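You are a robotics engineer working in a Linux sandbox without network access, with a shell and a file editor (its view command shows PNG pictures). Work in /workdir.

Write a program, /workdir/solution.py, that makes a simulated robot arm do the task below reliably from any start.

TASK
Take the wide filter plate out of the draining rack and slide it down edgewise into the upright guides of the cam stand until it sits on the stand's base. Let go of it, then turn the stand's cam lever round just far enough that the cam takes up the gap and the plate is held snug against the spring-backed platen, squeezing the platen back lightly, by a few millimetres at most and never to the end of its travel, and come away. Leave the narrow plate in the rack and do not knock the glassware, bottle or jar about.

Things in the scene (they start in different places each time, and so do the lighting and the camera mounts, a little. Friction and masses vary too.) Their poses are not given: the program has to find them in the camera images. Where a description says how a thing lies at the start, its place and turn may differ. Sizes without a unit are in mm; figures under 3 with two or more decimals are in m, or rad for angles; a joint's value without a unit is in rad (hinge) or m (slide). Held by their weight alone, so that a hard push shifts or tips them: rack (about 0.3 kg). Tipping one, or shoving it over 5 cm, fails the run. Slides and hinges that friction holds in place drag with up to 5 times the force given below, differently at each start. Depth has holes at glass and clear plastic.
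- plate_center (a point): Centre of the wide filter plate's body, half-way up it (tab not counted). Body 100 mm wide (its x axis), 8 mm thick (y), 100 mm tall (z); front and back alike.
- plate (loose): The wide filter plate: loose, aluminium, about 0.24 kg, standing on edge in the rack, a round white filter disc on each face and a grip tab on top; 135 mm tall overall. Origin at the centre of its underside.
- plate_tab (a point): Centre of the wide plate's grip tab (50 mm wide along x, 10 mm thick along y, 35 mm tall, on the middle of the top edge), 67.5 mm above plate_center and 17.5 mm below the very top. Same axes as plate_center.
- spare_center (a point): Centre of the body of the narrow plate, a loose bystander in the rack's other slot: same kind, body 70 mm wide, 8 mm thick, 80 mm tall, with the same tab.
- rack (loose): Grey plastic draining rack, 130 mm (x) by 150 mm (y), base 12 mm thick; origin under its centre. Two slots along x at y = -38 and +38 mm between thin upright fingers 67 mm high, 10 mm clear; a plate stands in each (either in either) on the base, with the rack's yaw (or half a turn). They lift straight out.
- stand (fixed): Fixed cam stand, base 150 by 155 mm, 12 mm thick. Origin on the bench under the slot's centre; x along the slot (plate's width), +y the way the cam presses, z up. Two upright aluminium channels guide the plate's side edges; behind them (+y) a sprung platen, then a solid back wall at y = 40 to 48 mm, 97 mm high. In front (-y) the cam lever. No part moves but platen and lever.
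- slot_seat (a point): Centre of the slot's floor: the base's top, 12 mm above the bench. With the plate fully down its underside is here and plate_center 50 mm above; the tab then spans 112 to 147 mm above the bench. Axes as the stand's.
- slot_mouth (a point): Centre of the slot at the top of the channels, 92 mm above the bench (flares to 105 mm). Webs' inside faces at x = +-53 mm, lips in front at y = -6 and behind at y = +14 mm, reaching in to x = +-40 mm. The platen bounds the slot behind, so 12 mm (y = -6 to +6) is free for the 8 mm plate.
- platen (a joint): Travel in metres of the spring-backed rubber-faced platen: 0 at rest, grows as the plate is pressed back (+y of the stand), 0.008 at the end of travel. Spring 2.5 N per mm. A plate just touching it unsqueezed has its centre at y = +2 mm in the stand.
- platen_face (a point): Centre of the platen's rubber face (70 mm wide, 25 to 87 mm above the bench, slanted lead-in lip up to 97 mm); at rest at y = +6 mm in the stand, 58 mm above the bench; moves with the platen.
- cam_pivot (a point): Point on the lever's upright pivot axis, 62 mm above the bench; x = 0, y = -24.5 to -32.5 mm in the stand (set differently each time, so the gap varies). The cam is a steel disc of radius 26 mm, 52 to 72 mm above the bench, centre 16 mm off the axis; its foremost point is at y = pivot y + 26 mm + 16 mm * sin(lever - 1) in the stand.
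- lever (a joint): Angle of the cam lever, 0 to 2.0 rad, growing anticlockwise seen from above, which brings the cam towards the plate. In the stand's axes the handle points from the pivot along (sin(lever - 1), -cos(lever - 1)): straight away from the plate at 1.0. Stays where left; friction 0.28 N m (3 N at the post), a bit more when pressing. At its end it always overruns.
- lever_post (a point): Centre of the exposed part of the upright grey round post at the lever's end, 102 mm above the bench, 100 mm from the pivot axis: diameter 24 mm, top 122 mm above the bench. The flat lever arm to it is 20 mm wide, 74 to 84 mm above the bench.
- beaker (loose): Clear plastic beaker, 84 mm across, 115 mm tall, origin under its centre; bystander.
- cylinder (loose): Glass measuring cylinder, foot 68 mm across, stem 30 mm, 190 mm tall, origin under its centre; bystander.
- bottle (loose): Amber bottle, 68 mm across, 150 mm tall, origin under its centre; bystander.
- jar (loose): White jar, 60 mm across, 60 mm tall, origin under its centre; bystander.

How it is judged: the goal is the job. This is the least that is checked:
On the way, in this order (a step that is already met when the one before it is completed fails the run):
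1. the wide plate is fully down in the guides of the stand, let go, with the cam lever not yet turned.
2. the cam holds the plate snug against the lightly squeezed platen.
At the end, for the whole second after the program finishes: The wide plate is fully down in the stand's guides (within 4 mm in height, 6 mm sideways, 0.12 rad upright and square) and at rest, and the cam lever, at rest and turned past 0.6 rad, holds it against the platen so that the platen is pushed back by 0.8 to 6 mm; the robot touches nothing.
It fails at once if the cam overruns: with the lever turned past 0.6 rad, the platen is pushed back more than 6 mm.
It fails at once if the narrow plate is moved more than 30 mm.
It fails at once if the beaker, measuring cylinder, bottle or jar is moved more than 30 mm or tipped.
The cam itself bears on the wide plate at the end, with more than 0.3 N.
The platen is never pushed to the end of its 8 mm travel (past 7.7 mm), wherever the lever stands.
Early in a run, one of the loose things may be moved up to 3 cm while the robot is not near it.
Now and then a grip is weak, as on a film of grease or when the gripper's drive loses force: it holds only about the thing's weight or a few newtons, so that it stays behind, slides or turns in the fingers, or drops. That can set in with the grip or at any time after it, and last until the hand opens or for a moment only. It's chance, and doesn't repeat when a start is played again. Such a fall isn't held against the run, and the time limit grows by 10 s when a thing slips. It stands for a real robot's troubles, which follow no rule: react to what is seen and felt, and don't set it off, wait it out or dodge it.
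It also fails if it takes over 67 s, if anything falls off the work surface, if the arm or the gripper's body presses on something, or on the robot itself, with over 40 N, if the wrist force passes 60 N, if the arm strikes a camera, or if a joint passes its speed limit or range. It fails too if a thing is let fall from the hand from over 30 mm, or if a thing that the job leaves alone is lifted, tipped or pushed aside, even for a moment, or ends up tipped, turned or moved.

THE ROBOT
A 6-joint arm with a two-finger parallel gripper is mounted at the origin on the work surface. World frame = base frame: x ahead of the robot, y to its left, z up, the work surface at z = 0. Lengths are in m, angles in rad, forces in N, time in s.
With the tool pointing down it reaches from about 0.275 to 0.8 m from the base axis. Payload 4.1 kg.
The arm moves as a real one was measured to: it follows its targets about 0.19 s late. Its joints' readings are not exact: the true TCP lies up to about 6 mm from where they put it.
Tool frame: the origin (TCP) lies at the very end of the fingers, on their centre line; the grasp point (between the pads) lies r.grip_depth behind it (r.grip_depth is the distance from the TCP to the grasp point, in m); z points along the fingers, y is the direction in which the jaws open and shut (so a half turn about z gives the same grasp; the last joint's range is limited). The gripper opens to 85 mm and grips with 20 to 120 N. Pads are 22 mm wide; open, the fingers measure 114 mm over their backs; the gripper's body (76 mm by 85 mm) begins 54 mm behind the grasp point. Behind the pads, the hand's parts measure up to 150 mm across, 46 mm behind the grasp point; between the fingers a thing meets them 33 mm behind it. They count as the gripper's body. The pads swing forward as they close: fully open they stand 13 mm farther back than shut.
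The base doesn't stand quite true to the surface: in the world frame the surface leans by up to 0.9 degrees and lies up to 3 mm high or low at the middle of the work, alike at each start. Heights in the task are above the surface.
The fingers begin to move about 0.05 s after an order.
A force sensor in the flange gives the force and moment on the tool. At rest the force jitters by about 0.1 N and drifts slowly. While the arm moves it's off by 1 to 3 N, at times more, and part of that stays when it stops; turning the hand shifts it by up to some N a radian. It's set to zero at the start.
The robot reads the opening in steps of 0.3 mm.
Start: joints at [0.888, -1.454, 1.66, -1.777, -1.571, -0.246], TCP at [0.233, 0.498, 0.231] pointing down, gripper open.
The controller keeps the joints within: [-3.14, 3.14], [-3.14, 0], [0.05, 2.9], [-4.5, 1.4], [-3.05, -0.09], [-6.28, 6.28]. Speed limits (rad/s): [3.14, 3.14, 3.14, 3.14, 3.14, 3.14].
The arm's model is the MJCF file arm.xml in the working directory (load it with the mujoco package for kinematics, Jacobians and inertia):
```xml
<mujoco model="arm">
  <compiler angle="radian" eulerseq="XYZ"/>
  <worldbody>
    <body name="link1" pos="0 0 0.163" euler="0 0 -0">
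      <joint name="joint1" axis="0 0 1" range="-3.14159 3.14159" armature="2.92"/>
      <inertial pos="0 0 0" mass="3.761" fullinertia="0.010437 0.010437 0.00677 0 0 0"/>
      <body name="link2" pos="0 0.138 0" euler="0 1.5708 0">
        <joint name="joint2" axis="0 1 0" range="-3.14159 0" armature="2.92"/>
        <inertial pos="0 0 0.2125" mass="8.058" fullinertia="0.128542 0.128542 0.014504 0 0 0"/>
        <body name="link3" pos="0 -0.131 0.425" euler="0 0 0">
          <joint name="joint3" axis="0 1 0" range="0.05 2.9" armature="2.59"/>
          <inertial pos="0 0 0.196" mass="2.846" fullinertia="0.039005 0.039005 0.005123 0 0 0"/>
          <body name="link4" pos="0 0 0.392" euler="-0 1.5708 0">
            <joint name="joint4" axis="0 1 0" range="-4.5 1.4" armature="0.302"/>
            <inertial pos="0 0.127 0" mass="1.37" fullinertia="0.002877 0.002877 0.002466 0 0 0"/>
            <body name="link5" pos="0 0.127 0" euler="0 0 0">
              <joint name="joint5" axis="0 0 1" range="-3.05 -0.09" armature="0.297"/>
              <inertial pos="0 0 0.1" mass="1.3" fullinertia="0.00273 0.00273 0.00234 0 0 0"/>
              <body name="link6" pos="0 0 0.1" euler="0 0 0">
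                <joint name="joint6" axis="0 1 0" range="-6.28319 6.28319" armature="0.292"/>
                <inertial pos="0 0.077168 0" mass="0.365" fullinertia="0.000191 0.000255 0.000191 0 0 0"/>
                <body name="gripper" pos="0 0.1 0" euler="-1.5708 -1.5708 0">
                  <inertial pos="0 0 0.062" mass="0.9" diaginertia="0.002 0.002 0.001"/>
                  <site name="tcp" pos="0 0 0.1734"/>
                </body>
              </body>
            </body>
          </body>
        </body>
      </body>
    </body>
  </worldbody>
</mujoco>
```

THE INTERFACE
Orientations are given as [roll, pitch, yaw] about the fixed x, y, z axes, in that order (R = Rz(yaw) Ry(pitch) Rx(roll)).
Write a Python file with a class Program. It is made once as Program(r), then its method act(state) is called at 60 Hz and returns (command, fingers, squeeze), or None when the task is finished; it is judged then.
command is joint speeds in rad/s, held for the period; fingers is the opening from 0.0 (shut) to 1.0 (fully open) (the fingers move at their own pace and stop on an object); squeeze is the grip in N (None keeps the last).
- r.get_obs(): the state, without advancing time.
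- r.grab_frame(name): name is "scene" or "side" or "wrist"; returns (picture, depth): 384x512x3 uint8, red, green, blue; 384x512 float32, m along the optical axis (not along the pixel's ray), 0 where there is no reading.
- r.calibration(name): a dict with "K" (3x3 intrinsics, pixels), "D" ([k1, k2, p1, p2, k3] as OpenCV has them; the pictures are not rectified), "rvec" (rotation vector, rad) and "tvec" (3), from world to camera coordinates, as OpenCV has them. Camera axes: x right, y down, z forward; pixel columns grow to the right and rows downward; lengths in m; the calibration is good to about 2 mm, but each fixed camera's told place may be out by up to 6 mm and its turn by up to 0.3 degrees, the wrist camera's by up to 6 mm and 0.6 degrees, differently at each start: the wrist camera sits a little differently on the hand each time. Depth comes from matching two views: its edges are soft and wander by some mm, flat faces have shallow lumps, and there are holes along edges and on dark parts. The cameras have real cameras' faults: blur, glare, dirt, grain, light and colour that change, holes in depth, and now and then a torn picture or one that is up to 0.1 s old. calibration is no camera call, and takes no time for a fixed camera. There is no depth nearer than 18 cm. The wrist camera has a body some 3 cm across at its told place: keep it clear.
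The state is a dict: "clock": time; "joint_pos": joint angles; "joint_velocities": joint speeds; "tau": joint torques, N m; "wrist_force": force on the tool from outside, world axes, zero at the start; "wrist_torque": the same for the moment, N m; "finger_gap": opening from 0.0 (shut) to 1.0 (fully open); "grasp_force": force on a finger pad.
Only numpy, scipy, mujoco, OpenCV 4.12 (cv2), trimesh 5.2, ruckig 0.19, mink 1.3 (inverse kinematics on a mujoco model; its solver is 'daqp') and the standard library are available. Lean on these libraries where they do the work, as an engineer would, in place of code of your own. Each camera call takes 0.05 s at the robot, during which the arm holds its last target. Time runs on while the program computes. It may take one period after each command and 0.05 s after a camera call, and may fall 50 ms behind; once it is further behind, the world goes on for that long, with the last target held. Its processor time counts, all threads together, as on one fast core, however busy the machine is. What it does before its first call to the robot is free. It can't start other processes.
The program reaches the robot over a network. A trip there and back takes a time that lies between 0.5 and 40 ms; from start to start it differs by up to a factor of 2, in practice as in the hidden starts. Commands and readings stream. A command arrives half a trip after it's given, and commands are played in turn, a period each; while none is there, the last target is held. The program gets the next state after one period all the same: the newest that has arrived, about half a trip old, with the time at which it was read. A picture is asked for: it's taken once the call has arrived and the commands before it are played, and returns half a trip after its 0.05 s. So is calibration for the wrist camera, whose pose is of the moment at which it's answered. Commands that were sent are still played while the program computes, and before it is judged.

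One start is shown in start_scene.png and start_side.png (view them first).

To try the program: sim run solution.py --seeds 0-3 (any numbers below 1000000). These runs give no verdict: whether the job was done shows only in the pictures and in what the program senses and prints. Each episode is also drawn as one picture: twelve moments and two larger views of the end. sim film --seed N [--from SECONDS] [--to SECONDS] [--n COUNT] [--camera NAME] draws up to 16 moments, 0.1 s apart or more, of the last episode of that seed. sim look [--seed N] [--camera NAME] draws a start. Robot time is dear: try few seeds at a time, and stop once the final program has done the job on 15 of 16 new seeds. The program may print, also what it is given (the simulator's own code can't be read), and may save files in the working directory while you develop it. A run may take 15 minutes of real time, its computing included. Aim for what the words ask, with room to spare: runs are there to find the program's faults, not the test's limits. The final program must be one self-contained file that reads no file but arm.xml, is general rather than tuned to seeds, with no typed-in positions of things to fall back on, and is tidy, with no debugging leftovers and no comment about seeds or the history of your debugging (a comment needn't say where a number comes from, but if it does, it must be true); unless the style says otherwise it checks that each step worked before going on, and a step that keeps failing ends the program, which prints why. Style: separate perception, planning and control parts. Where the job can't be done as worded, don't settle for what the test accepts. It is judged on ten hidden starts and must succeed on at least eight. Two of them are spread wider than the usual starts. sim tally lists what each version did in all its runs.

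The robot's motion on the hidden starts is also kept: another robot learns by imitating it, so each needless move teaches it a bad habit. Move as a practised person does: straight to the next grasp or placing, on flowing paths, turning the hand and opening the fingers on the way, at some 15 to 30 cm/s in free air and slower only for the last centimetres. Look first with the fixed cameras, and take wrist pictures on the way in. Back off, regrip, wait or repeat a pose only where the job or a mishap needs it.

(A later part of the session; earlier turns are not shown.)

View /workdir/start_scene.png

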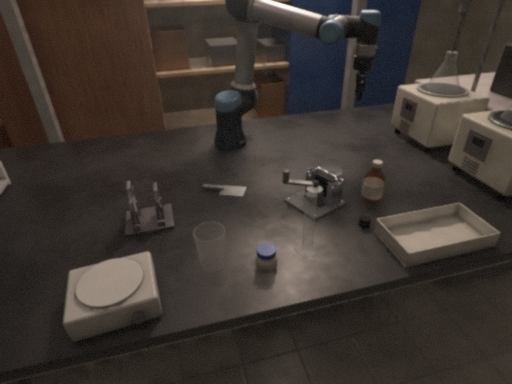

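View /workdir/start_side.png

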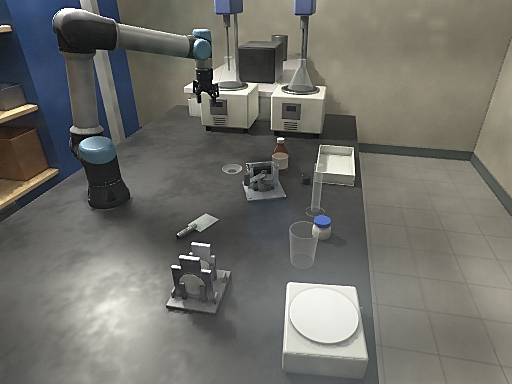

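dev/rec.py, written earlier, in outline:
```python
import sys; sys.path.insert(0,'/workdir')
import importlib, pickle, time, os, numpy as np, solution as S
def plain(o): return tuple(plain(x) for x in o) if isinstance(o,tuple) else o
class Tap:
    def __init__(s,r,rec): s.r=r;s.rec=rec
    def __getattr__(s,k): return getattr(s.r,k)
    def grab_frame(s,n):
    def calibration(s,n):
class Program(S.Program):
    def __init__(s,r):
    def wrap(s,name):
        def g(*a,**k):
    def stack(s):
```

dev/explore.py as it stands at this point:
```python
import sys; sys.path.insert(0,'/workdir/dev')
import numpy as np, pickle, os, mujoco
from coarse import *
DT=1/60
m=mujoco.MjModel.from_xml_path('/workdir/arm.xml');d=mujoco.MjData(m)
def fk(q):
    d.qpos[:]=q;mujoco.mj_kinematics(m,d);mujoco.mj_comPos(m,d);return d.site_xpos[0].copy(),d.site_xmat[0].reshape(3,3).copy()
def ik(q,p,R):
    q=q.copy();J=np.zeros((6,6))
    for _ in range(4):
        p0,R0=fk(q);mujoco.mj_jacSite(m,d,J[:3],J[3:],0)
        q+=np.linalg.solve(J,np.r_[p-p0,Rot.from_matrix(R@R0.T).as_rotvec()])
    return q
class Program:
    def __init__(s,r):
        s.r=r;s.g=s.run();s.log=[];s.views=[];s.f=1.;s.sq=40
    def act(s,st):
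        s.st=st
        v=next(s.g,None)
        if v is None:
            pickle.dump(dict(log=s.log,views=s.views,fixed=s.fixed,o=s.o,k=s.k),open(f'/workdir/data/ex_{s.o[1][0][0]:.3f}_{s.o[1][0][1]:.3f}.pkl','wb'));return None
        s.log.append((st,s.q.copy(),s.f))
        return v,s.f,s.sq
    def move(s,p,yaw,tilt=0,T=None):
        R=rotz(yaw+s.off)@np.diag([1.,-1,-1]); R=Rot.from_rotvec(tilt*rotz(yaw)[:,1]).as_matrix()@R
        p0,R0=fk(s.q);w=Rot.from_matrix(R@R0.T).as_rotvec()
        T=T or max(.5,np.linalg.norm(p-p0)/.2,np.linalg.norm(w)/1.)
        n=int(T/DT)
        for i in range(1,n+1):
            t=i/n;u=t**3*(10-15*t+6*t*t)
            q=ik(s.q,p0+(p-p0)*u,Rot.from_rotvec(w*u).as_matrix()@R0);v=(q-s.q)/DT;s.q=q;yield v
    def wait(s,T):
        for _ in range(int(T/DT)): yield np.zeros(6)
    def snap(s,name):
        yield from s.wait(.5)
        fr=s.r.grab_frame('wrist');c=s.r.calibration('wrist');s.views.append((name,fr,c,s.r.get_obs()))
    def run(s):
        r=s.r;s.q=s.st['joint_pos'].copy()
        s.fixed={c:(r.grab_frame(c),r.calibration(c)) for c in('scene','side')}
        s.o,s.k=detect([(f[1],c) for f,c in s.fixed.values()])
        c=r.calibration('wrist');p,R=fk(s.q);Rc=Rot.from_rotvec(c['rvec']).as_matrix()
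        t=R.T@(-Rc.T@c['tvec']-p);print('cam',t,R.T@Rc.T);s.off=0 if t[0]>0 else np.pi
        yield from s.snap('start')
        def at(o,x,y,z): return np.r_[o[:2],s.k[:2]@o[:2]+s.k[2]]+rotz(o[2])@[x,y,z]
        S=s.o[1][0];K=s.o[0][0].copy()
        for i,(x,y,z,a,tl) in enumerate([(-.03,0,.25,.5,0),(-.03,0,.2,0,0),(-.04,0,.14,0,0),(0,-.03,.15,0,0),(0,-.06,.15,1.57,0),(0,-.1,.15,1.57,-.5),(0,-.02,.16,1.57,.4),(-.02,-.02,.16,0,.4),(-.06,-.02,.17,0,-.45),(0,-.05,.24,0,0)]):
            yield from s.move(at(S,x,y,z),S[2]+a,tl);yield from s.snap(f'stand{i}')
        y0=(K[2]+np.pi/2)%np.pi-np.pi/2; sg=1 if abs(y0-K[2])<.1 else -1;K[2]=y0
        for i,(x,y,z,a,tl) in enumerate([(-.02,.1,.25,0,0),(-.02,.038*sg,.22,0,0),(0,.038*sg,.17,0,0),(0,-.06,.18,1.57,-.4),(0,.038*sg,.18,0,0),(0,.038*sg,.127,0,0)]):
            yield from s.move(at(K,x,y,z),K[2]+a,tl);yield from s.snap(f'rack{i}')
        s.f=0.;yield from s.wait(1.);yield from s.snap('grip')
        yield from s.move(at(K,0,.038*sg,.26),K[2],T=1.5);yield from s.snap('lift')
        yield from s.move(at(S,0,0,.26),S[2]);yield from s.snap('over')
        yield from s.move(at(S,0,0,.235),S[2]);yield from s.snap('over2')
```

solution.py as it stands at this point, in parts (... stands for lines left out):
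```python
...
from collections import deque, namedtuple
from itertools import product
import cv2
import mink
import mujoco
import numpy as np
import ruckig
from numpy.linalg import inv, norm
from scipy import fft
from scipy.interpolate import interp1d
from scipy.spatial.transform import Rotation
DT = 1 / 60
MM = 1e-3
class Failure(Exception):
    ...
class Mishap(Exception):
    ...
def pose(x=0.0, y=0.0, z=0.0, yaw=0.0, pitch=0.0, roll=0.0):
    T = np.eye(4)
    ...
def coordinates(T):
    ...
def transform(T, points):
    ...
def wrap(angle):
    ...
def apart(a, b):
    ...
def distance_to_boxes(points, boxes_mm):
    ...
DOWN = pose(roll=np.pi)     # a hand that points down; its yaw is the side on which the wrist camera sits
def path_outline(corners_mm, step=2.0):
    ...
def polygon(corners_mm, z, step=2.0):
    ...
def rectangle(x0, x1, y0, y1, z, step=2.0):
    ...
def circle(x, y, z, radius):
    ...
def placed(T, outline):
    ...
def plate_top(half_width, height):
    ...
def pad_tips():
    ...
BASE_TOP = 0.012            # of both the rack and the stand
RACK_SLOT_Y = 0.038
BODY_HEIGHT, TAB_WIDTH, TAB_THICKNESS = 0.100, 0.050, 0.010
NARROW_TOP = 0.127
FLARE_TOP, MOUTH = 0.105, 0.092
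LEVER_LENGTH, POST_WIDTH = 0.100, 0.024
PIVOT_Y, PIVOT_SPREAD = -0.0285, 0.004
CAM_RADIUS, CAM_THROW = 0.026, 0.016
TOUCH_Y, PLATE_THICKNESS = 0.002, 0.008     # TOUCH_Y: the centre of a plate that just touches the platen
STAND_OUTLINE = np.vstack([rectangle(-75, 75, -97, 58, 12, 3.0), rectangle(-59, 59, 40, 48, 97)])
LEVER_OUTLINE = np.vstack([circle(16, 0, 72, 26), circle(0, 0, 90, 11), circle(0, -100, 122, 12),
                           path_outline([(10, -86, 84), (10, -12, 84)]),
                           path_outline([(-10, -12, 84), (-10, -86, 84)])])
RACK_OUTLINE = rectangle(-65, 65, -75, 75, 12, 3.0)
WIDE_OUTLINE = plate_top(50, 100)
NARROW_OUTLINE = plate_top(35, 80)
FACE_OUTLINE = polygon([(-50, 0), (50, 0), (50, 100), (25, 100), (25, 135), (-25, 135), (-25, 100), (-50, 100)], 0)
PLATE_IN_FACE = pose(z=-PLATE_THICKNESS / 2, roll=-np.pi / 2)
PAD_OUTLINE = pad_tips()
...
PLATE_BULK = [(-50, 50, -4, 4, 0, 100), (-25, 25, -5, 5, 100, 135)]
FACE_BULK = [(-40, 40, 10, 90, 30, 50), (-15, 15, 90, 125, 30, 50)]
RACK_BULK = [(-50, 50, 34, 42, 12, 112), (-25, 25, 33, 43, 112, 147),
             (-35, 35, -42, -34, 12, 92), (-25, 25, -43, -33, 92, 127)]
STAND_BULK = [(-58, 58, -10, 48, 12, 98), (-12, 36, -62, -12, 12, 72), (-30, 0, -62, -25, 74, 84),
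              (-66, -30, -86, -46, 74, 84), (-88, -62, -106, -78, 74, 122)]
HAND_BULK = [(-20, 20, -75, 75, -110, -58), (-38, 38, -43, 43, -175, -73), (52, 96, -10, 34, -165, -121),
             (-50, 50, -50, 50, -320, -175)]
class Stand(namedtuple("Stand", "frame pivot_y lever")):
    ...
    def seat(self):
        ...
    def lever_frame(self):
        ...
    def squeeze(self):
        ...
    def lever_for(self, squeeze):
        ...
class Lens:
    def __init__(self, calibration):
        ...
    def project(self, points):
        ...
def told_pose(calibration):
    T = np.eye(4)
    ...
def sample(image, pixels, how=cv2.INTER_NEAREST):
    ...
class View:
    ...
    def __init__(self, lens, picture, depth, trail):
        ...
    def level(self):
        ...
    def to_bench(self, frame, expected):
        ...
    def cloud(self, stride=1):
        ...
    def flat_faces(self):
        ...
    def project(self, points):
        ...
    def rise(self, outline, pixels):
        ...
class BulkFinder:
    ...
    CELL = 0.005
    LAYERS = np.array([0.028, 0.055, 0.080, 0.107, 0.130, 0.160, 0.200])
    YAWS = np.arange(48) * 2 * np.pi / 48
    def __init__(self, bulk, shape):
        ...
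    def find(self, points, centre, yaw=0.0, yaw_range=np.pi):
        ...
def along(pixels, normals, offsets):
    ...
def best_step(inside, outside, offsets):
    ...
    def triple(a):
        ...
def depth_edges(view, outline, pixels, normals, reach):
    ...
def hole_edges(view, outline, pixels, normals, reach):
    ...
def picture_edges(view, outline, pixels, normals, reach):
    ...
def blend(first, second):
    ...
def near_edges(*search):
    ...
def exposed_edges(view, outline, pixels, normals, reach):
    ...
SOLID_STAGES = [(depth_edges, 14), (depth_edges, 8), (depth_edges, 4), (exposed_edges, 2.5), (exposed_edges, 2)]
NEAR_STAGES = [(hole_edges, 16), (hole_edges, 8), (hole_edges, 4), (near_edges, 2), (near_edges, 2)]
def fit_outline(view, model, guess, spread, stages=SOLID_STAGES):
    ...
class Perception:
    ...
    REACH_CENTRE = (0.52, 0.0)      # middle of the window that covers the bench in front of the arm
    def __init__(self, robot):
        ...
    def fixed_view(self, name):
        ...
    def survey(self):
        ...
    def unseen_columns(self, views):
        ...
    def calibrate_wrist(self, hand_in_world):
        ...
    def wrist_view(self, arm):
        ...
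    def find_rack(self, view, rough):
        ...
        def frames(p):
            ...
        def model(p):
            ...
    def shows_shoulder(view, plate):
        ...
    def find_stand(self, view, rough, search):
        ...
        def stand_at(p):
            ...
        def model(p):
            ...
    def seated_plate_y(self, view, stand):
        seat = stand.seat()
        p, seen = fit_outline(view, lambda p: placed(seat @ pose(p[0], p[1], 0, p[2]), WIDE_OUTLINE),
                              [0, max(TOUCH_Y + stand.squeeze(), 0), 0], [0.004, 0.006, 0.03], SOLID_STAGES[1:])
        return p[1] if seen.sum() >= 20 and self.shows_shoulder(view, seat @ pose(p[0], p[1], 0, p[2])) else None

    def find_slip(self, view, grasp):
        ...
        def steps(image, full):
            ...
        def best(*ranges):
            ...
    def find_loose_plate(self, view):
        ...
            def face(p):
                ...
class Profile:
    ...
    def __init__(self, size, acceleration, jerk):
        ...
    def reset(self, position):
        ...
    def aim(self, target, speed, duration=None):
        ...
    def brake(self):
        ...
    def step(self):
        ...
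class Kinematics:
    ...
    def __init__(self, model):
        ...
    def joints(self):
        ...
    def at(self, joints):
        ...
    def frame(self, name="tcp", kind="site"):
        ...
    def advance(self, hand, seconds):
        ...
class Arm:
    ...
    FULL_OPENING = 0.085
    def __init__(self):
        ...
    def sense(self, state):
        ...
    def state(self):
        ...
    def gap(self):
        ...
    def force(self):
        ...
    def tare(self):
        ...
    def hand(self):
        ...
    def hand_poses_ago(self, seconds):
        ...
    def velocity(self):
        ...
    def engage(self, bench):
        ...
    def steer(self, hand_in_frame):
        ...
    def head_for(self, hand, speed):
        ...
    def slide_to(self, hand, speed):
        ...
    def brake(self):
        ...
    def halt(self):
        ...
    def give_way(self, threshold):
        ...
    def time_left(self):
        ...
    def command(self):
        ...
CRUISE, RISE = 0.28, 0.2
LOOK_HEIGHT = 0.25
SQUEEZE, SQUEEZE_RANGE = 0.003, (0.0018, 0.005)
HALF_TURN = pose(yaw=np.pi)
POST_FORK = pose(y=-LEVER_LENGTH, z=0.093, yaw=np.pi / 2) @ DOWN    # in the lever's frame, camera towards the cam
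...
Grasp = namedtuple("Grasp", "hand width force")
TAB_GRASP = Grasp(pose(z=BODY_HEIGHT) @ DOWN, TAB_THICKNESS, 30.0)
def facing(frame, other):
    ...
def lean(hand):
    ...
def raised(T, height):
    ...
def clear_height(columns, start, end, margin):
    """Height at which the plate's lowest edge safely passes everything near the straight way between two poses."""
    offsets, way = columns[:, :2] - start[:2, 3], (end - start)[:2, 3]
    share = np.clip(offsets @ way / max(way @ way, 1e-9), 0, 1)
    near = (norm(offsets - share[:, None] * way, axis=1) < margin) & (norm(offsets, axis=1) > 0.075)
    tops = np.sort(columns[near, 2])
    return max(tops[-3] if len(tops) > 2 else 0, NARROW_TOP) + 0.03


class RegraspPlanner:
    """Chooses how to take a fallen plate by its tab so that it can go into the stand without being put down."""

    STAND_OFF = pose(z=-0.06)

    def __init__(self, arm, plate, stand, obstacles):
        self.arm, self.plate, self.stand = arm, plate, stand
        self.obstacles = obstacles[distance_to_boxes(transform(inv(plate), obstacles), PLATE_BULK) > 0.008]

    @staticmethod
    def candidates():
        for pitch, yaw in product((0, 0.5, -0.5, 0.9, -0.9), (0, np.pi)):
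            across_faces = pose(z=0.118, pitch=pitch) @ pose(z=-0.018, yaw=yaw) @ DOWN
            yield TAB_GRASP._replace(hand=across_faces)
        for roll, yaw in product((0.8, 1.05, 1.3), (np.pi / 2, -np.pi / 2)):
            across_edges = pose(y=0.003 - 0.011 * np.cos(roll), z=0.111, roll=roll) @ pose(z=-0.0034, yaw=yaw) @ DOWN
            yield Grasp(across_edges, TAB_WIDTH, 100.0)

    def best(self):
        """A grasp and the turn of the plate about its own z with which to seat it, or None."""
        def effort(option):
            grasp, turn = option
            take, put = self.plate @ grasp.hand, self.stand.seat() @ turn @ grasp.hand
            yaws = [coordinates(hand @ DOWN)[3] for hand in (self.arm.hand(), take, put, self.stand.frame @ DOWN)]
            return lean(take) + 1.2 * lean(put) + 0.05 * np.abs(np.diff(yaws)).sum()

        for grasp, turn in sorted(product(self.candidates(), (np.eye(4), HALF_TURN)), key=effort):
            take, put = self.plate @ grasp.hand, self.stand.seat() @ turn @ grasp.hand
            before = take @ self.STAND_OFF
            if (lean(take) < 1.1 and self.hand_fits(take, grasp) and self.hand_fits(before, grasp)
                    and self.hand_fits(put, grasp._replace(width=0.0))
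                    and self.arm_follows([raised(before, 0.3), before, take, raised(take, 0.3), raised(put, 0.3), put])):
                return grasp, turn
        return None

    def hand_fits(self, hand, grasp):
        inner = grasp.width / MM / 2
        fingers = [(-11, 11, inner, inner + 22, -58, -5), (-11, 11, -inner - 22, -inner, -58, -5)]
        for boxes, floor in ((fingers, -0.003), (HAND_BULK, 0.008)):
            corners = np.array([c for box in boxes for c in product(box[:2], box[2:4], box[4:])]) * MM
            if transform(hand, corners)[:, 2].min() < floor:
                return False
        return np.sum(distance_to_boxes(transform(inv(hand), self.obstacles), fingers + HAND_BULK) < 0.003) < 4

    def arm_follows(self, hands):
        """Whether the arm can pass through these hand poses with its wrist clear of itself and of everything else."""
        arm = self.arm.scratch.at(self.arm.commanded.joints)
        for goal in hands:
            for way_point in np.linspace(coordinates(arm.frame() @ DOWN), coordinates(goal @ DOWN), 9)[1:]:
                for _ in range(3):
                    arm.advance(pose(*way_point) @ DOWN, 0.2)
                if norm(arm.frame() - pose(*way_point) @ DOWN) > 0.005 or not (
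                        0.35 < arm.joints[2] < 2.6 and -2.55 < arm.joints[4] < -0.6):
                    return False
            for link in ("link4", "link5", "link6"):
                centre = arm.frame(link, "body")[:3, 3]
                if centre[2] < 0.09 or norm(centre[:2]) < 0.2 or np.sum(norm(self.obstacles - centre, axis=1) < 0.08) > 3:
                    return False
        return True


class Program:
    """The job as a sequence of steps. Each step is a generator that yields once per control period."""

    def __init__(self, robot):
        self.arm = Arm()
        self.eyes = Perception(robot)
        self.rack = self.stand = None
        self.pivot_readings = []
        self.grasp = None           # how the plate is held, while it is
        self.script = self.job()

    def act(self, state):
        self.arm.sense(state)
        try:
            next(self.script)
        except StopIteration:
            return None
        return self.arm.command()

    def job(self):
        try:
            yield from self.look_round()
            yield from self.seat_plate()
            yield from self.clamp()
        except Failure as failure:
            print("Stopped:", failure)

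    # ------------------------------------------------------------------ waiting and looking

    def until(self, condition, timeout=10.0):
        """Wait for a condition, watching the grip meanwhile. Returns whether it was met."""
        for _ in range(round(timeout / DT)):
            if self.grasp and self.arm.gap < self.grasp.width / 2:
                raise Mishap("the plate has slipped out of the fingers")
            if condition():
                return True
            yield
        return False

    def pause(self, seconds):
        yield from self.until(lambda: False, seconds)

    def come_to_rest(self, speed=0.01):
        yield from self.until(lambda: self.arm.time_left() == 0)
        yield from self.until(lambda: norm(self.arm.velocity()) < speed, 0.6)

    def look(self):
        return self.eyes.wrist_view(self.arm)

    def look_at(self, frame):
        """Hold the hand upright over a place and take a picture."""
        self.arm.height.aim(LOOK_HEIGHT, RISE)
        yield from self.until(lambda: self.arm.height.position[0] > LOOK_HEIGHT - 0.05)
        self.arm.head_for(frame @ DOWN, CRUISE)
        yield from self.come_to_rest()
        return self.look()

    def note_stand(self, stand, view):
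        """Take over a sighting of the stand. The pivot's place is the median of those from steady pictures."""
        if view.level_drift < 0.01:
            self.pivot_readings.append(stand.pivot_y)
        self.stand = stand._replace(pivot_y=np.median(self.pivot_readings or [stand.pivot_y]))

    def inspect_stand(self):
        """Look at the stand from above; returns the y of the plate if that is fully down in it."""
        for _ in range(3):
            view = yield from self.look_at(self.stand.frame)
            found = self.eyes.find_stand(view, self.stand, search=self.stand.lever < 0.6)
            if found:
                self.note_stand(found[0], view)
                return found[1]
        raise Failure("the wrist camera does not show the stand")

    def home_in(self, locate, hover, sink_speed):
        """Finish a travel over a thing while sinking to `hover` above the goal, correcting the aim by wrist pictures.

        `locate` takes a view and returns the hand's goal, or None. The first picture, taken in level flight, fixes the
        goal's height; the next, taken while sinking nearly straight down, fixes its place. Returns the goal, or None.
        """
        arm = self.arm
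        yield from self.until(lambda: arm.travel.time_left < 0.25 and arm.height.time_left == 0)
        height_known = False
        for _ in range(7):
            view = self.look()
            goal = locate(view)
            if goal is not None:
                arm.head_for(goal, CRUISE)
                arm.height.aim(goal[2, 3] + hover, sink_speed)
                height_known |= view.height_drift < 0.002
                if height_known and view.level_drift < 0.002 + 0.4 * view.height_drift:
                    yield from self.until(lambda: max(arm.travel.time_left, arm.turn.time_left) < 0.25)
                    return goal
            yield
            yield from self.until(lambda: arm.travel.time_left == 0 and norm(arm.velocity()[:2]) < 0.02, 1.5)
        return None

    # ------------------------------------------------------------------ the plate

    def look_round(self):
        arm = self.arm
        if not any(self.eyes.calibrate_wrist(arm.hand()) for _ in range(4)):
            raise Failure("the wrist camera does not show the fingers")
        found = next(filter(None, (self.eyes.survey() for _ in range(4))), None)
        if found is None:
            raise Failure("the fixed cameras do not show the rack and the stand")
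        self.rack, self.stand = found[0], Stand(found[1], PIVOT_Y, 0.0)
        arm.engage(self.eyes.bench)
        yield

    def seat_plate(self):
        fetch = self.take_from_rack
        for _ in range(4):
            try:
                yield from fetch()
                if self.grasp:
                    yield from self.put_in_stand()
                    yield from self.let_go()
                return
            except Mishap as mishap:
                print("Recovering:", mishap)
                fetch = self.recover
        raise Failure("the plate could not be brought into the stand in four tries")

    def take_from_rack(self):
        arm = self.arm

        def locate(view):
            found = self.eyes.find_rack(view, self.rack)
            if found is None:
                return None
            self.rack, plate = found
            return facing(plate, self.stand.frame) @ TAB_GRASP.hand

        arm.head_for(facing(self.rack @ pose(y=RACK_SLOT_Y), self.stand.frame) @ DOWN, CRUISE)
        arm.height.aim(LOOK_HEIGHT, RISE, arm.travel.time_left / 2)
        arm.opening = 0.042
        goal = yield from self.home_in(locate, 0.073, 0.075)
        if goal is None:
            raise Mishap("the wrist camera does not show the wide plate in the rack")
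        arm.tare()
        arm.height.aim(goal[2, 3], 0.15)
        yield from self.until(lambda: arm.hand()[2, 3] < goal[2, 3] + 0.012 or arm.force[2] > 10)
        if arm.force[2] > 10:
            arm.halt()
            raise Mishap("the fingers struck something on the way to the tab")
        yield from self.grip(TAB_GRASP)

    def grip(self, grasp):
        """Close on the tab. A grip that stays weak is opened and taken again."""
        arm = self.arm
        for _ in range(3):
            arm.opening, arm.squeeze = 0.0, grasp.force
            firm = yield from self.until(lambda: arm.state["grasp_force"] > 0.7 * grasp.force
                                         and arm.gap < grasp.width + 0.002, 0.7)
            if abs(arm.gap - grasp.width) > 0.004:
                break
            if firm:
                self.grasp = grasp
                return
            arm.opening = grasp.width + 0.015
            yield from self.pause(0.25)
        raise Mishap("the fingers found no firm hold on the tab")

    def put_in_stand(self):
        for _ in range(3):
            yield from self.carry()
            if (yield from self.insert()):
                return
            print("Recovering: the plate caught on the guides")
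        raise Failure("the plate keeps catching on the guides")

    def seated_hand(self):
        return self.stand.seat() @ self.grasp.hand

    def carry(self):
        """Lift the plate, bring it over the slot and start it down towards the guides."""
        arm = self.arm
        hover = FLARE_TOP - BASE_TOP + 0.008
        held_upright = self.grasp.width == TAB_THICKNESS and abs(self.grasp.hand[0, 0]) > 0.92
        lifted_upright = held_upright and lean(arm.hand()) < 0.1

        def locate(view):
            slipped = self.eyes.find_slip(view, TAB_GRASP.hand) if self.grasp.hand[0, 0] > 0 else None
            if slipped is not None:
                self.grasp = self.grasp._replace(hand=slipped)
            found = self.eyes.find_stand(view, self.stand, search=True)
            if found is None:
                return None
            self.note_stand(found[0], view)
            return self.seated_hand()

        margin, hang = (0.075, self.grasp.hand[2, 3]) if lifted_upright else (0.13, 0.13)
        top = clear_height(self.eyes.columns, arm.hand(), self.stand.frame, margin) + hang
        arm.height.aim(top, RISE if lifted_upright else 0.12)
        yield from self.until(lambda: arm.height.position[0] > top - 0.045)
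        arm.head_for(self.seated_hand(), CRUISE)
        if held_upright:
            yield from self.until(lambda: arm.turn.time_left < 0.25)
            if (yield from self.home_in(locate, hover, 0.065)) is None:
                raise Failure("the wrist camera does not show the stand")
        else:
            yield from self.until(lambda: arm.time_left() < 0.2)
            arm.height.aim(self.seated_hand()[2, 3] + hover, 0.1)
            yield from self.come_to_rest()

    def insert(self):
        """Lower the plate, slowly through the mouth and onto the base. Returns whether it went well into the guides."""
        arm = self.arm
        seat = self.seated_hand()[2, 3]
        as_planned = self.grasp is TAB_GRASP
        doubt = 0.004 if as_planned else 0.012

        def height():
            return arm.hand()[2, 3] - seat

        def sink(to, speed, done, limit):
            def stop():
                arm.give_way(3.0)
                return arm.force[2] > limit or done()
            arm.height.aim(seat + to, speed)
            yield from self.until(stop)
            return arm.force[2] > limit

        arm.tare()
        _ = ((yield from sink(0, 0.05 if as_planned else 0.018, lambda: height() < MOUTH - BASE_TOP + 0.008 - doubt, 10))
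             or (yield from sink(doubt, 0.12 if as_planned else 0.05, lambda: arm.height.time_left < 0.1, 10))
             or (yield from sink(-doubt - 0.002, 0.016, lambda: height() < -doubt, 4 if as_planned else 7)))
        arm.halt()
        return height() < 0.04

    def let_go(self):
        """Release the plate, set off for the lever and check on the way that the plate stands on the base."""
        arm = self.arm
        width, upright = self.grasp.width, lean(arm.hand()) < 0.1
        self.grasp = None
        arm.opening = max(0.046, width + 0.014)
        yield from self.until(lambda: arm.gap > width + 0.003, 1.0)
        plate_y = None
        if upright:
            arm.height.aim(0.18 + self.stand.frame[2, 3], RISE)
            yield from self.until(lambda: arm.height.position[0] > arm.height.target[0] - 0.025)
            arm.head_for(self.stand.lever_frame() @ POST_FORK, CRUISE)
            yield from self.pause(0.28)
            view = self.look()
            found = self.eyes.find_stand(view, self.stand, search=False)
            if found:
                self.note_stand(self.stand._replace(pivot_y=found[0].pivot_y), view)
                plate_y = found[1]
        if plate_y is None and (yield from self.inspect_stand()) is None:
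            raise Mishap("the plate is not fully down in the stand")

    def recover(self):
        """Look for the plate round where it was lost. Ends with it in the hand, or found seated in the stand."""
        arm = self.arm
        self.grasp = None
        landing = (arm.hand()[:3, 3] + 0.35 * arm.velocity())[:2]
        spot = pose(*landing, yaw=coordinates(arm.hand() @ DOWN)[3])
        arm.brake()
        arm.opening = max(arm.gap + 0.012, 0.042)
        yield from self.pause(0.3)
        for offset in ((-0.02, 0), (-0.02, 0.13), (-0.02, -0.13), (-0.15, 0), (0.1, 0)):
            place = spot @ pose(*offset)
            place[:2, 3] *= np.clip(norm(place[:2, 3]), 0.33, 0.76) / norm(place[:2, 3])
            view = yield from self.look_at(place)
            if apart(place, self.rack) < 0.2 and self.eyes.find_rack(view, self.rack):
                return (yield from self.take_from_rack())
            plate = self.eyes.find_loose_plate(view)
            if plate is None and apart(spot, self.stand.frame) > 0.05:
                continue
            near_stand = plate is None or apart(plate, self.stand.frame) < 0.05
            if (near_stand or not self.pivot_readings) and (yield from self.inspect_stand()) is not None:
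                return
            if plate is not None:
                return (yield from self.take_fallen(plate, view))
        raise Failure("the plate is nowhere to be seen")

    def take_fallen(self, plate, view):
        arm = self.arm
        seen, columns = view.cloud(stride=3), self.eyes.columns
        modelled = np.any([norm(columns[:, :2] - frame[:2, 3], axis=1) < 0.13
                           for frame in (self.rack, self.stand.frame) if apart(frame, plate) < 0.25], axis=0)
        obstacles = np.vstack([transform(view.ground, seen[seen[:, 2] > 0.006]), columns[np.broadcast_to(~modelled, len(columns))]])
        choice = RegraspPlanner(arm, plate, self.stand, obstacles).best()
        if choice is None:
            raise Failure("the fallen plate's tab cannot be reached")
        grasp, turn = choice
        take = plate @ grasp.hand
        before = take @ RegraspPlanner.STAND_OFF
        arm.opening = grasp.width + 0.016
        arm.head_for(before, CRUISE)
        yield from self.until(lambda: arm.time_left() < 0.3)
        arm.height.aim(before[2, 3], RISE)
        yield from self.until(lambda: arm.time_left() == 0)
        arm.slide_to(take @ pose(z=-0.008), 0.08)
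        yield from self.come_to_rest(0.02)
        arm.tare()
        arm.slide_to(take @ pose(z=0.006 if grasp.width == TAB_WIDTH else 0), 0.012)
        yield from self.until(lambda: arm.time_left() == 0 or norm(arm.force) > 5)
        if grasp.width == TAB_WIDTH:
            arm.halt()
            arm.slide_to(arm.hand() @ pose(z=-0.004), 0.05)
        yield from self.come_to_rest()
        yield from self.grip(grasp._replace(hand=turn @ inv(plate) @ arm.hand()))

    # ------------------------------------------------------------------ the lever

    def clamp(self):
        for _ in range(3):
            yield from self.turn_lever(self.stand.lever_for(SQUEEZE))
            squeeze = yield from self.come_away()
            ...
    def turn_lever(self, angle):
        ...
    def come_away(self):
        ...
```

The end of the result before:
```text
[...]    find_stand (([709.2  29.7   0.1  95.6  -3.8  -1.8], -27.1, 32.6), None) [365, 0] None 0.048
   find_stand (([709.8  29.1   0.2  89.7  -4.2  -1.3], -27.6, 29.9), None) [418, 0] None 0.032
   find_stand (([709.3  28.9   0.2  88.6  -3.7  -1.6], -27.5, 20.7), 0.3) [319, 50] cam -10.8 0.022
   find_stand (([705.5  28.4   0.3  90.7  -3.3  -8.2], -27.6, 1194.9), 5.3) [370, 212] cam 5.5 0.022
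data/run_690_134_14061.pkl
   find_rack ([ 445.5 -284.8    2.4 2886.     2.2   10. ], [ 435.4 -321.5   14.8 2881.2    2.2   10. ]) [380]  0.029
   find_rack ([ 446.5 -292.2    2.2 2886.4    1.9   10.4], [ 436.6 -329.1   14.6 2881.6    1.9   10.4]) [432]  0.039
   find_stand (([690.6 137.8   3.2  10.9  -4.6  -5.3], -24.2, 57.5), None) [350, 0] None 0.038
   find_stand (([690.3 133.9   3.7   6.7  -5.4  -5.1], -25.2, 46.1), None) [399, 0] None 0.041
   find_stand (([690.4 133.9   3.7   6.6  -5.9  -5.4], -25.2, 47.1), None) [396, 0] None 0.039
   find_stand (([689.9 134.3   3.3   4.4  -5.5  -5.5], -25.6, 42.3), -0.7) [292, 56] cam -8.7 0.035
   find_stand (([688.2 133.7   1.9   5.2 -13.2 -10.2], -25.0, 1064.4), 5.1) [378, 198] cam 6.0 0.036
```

```bash
cd /workdir; cat > dev/ed.py <<'E'
class Ed:
    def __init__(s,f='/workdir/solution.py'): s.f=f;s.s=open(f).read()
    def sub(s,a,b):
        assert s.s.count(a)==1,(s.s.count(a),a)
        s.s=s.s.replace(a,b)
    def rep(s,a,b,new):
        i=s.s.index(a);j=s.s.index(b,i);s.s=s.s[:i]+new+s.s[j:]
    def save(s): open(s.f,'w').write(s.s)
E
python - <<'E'
import sys;sys.path.insert(0,'dev')
from ed import Ed
e=Ed()
e.sub("seen.sum() >= 20 and self.shows","seen.sum() >= 10 and self.shows")
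e.sub("0.05 * np.abs(np.diff(yaws)).sum()","np.abs(np.diff(yaws)) @ (0.05, 0.05, 0.08)")
e.sub("held_upright = self.grasp.width == TAB_THICKNESS and abs(self.grasp.hand[0, 0]) > 0.92\n","taken = self.grasp\n        held_upright = taken.hand[0, 0] > 0.92\n")
e.sub("""view, TAB_GRASP.hand) if self.grasp.hand[0, 0] > 0 else None
            if slipped is not None:
                self.grasp = self.grasp._replace(hand=slipped)
""","""view, TAB_GRASP.hand)
            self.grasp = taken if slipped is None else taken._replace(hand=slipped)
""")
e.rep("        arm.tare()\n        arm.slide_to(take @ pose(z=0.006","    # ------------------------------------------------------------------ the lever","""        arm.tare()
        on_bench = grasp.width == TAB_WIDTH and take[2, 3] < 0.02
        arm.slide_to(take @ pose(z=0.012 if on_bench else 0), 0.014)
        yield from self.until(lambda: arm.time_left() == 0 or norm(arm.force) > 5)
        if on_bench:
            # The pads have touched the bench, and will swing forward as they close.
            arm.halt()
            arm.slide_to(arm.hand() @ pose(z=-0.005), 0.05)
        yield from self.come_to_rest()
        yield from self.grip(grasp._replace(hand=turn @ grasp.hand))

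""")
e.save()
E
cat > dev/fault.py <<'E'
"""Opens the fingers for a moment, to try the recovery."""
import sys; sys.path.insert(0,'/workdir/dev')
import rec, numpy as np
def make(phase,delay,ticks):
    class P(rec.Program):
        t0=None;n=0
        def act(s,st):
            o=super().act(st)
            if o is None: return o
            if s.t0 is None and s.stack().startswith(phase): s.t0=st['clock']
            if s.t0 is not None and st['clock']>=s.t0+delay and s.n<ticks:
                s.n+=1
                if s.n==1: print('fault at',st['clock'],s.arm.hand()[:3,3].round(3))
                return o[0],0.014/0.085,o[2]
            return o
    return P
E
mk(){ printf "import sys; sys.path.insert(0,'/workdir/dev')\nimport fault\nProgram=fault.make('$2',$3,$4)\n" > dev/f_$1.py; }
mk stay carry 0.0 40; mk slide carry/home_in 0.6 3; mk drop carry/home_in 0.9 20; mk mouth insert 0.3 20
sim run dev/rec.py --seeds 8-9 | grep -v drawn; sim run dev/f_stay.py --seeds 10| grep -v drawn; sim run dev/f_slide.py --seeds 11| grep -v drawn; sim run dev/f_drop.py --seeds 12; sim run dev/f_mouth.py --seeds 13
```

```text
seed 8: ran (19.91 s, 0.4 s of it while the program computed)
  peaks (forces smoothed over 0.04 s; joint_speed as a share of its limit): {'wrist_N': 14.81, 'joint_speed': 0.43}
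  printed:
    Done: the plate is clamped, the platen pushed back by about 2.7 mm.
    run_585_193_21829 0.0:look_round 0.7:take_from_rack/home_in 4.9:take_from_rack 5.9:take_from_rack/grip 6.2:carry 9.0:carry/home_in 9.9:insert 12.4:let_go 13.2:turn_lever 16.8:come_away
seed 9: ran (17.95 s, 0.36 s of it while the program computed)
  peaks (forces smoothed over 0.04 s; joint_speed as a share of its limit): {'wrist_N': 17.58, 'joint_speed': 0.5}
  printed:
    Done: the plate is clamped, the platen pushed back by about 3.0 mm.
    run_539_132_21830 0.0:look_round 0.6:take_from_rack/home_in 4.5:take_from_rack 5.4:take_from_rack/grip 5.7:carry 7.7:carry/home_in 8.7:insert 10.8:let_go 11.7:turn_lever 14.9:come_away
2 run
seed 10: ran (26.8 s, 0.12 s of it while the program computed)
  peaks (forces smoothed over 0.04 s; joint_speed as a share of its limit): {'wrist_N': 12.99, 'joint_speed': 0.49}
  printed:
    fault at 5.6083 [ 0.501 -0.308  0.114]
    Recovering: the plate has slipped out of the fingers
    Recovering: the plate has slipped out of the fingers
    Done: the plate is clamped, the platen pushed back by about 3.1 mm.
    run_587_131_24359 0.0:look_round 0.4:take_from_rack/home_in 4.4:take_from_rack 5.3:take_from_rack/grip 5.6:carry 6.4:recover 6.7:recover/look_at 7.6:recover/take_from_rack/home_in 8.4:recover/take_from_rack 9.5:recover/take_from_rack/grip 9.8:carry 10.4:recover 10.7:recover/look_at 11.4:recover/take_from_rack/home_in 12.2:recover/take_from_rack 13.3:recover/take_from_rack/grip 13.7:carry 16.0:carry/home_in 16.8:insert 19.3:let_go 20.2:turn_lever 23.8:come_away
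1 run
seed 11: ran (18.12 s, 0.18 s of it while the program computed)
  peaks (forces smoothed over 0.04 s; joint_speed as a share of its limit): {'wrist_N': 14.35, 'joint_speed': 0.41}
  printed:
    fault at 8.825 [0.558 0.163 0.26 ]
    Recovering: the plate has slipped out of the fingers
    Done: the plate is clamped, the platen pushed back by about 2.7 mm.
    run_562_175_25960 0.0:look_round 0.5:take_from_rack/home_in 4.5:take_from_rack 5.5:take_from_rack/grip 5.9:carry 8.2:carry/home_in 9.0:recover 9.3:recover/look_at 10.1:recover/inspect_stand/look_at 10.9:turn_lever 15.0:come_away
1 run
seed 12: ran (11.95 s, 0.34 s of it while the program computed)
  peaks (forces smoothed over 0.04 s; joint_speed as a share of its limit): {'wrist_N': 5.27, 'joint_speed': 0.21}
  printed:
    fault at 8.575 [0.586 0.187 0.246]
    Recovering: the plate has slipped out of the fingers
    Stopped: the fallen plate's tab cannot be reached
    run_588_188_27224 0.0:look_round 0.5:take_from_rack/home_in 4.3:take_from_rack 5.2:take_from_rack/grip 5.5:carry 7.7:carry/home_in 8.5:insert 9.1:recover 9.4:recover/look_at
seed 12 drawn, picture: /workdir/pics/film_27_12.png
1 run
seed 13: ran (18.33 s, 0.14 s of it while the program computed)
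  peaks (forces smoothed over 0.04 s; joint_speed as a share of its limit): {'wrist_N': 14.62, 'joint_speed': 0.46}
  printed:
    fault at 8.7417 [0.628 0.267 0.23 ]
    Recovering: the plate has slipped out of the fingers
    Done: the plate is clamped, the platen pushed back by about 3.0 mm.
    run_627_270_28428 0.0:look_round 0.4:take_from_rack/home_in 4.2:take_from_rack 5.0:take_from_rack/grip 5.3:carry 7.6:carry/home_in 8.4:insert 9.2:recover 9.5:recover/look_at 10.5:recover/inspect_stand/look_at 11.4:turn_lever 15.3:come_away
seed 13 drawn, picture: /workdir/pics/film_28_13.png
1 run
```

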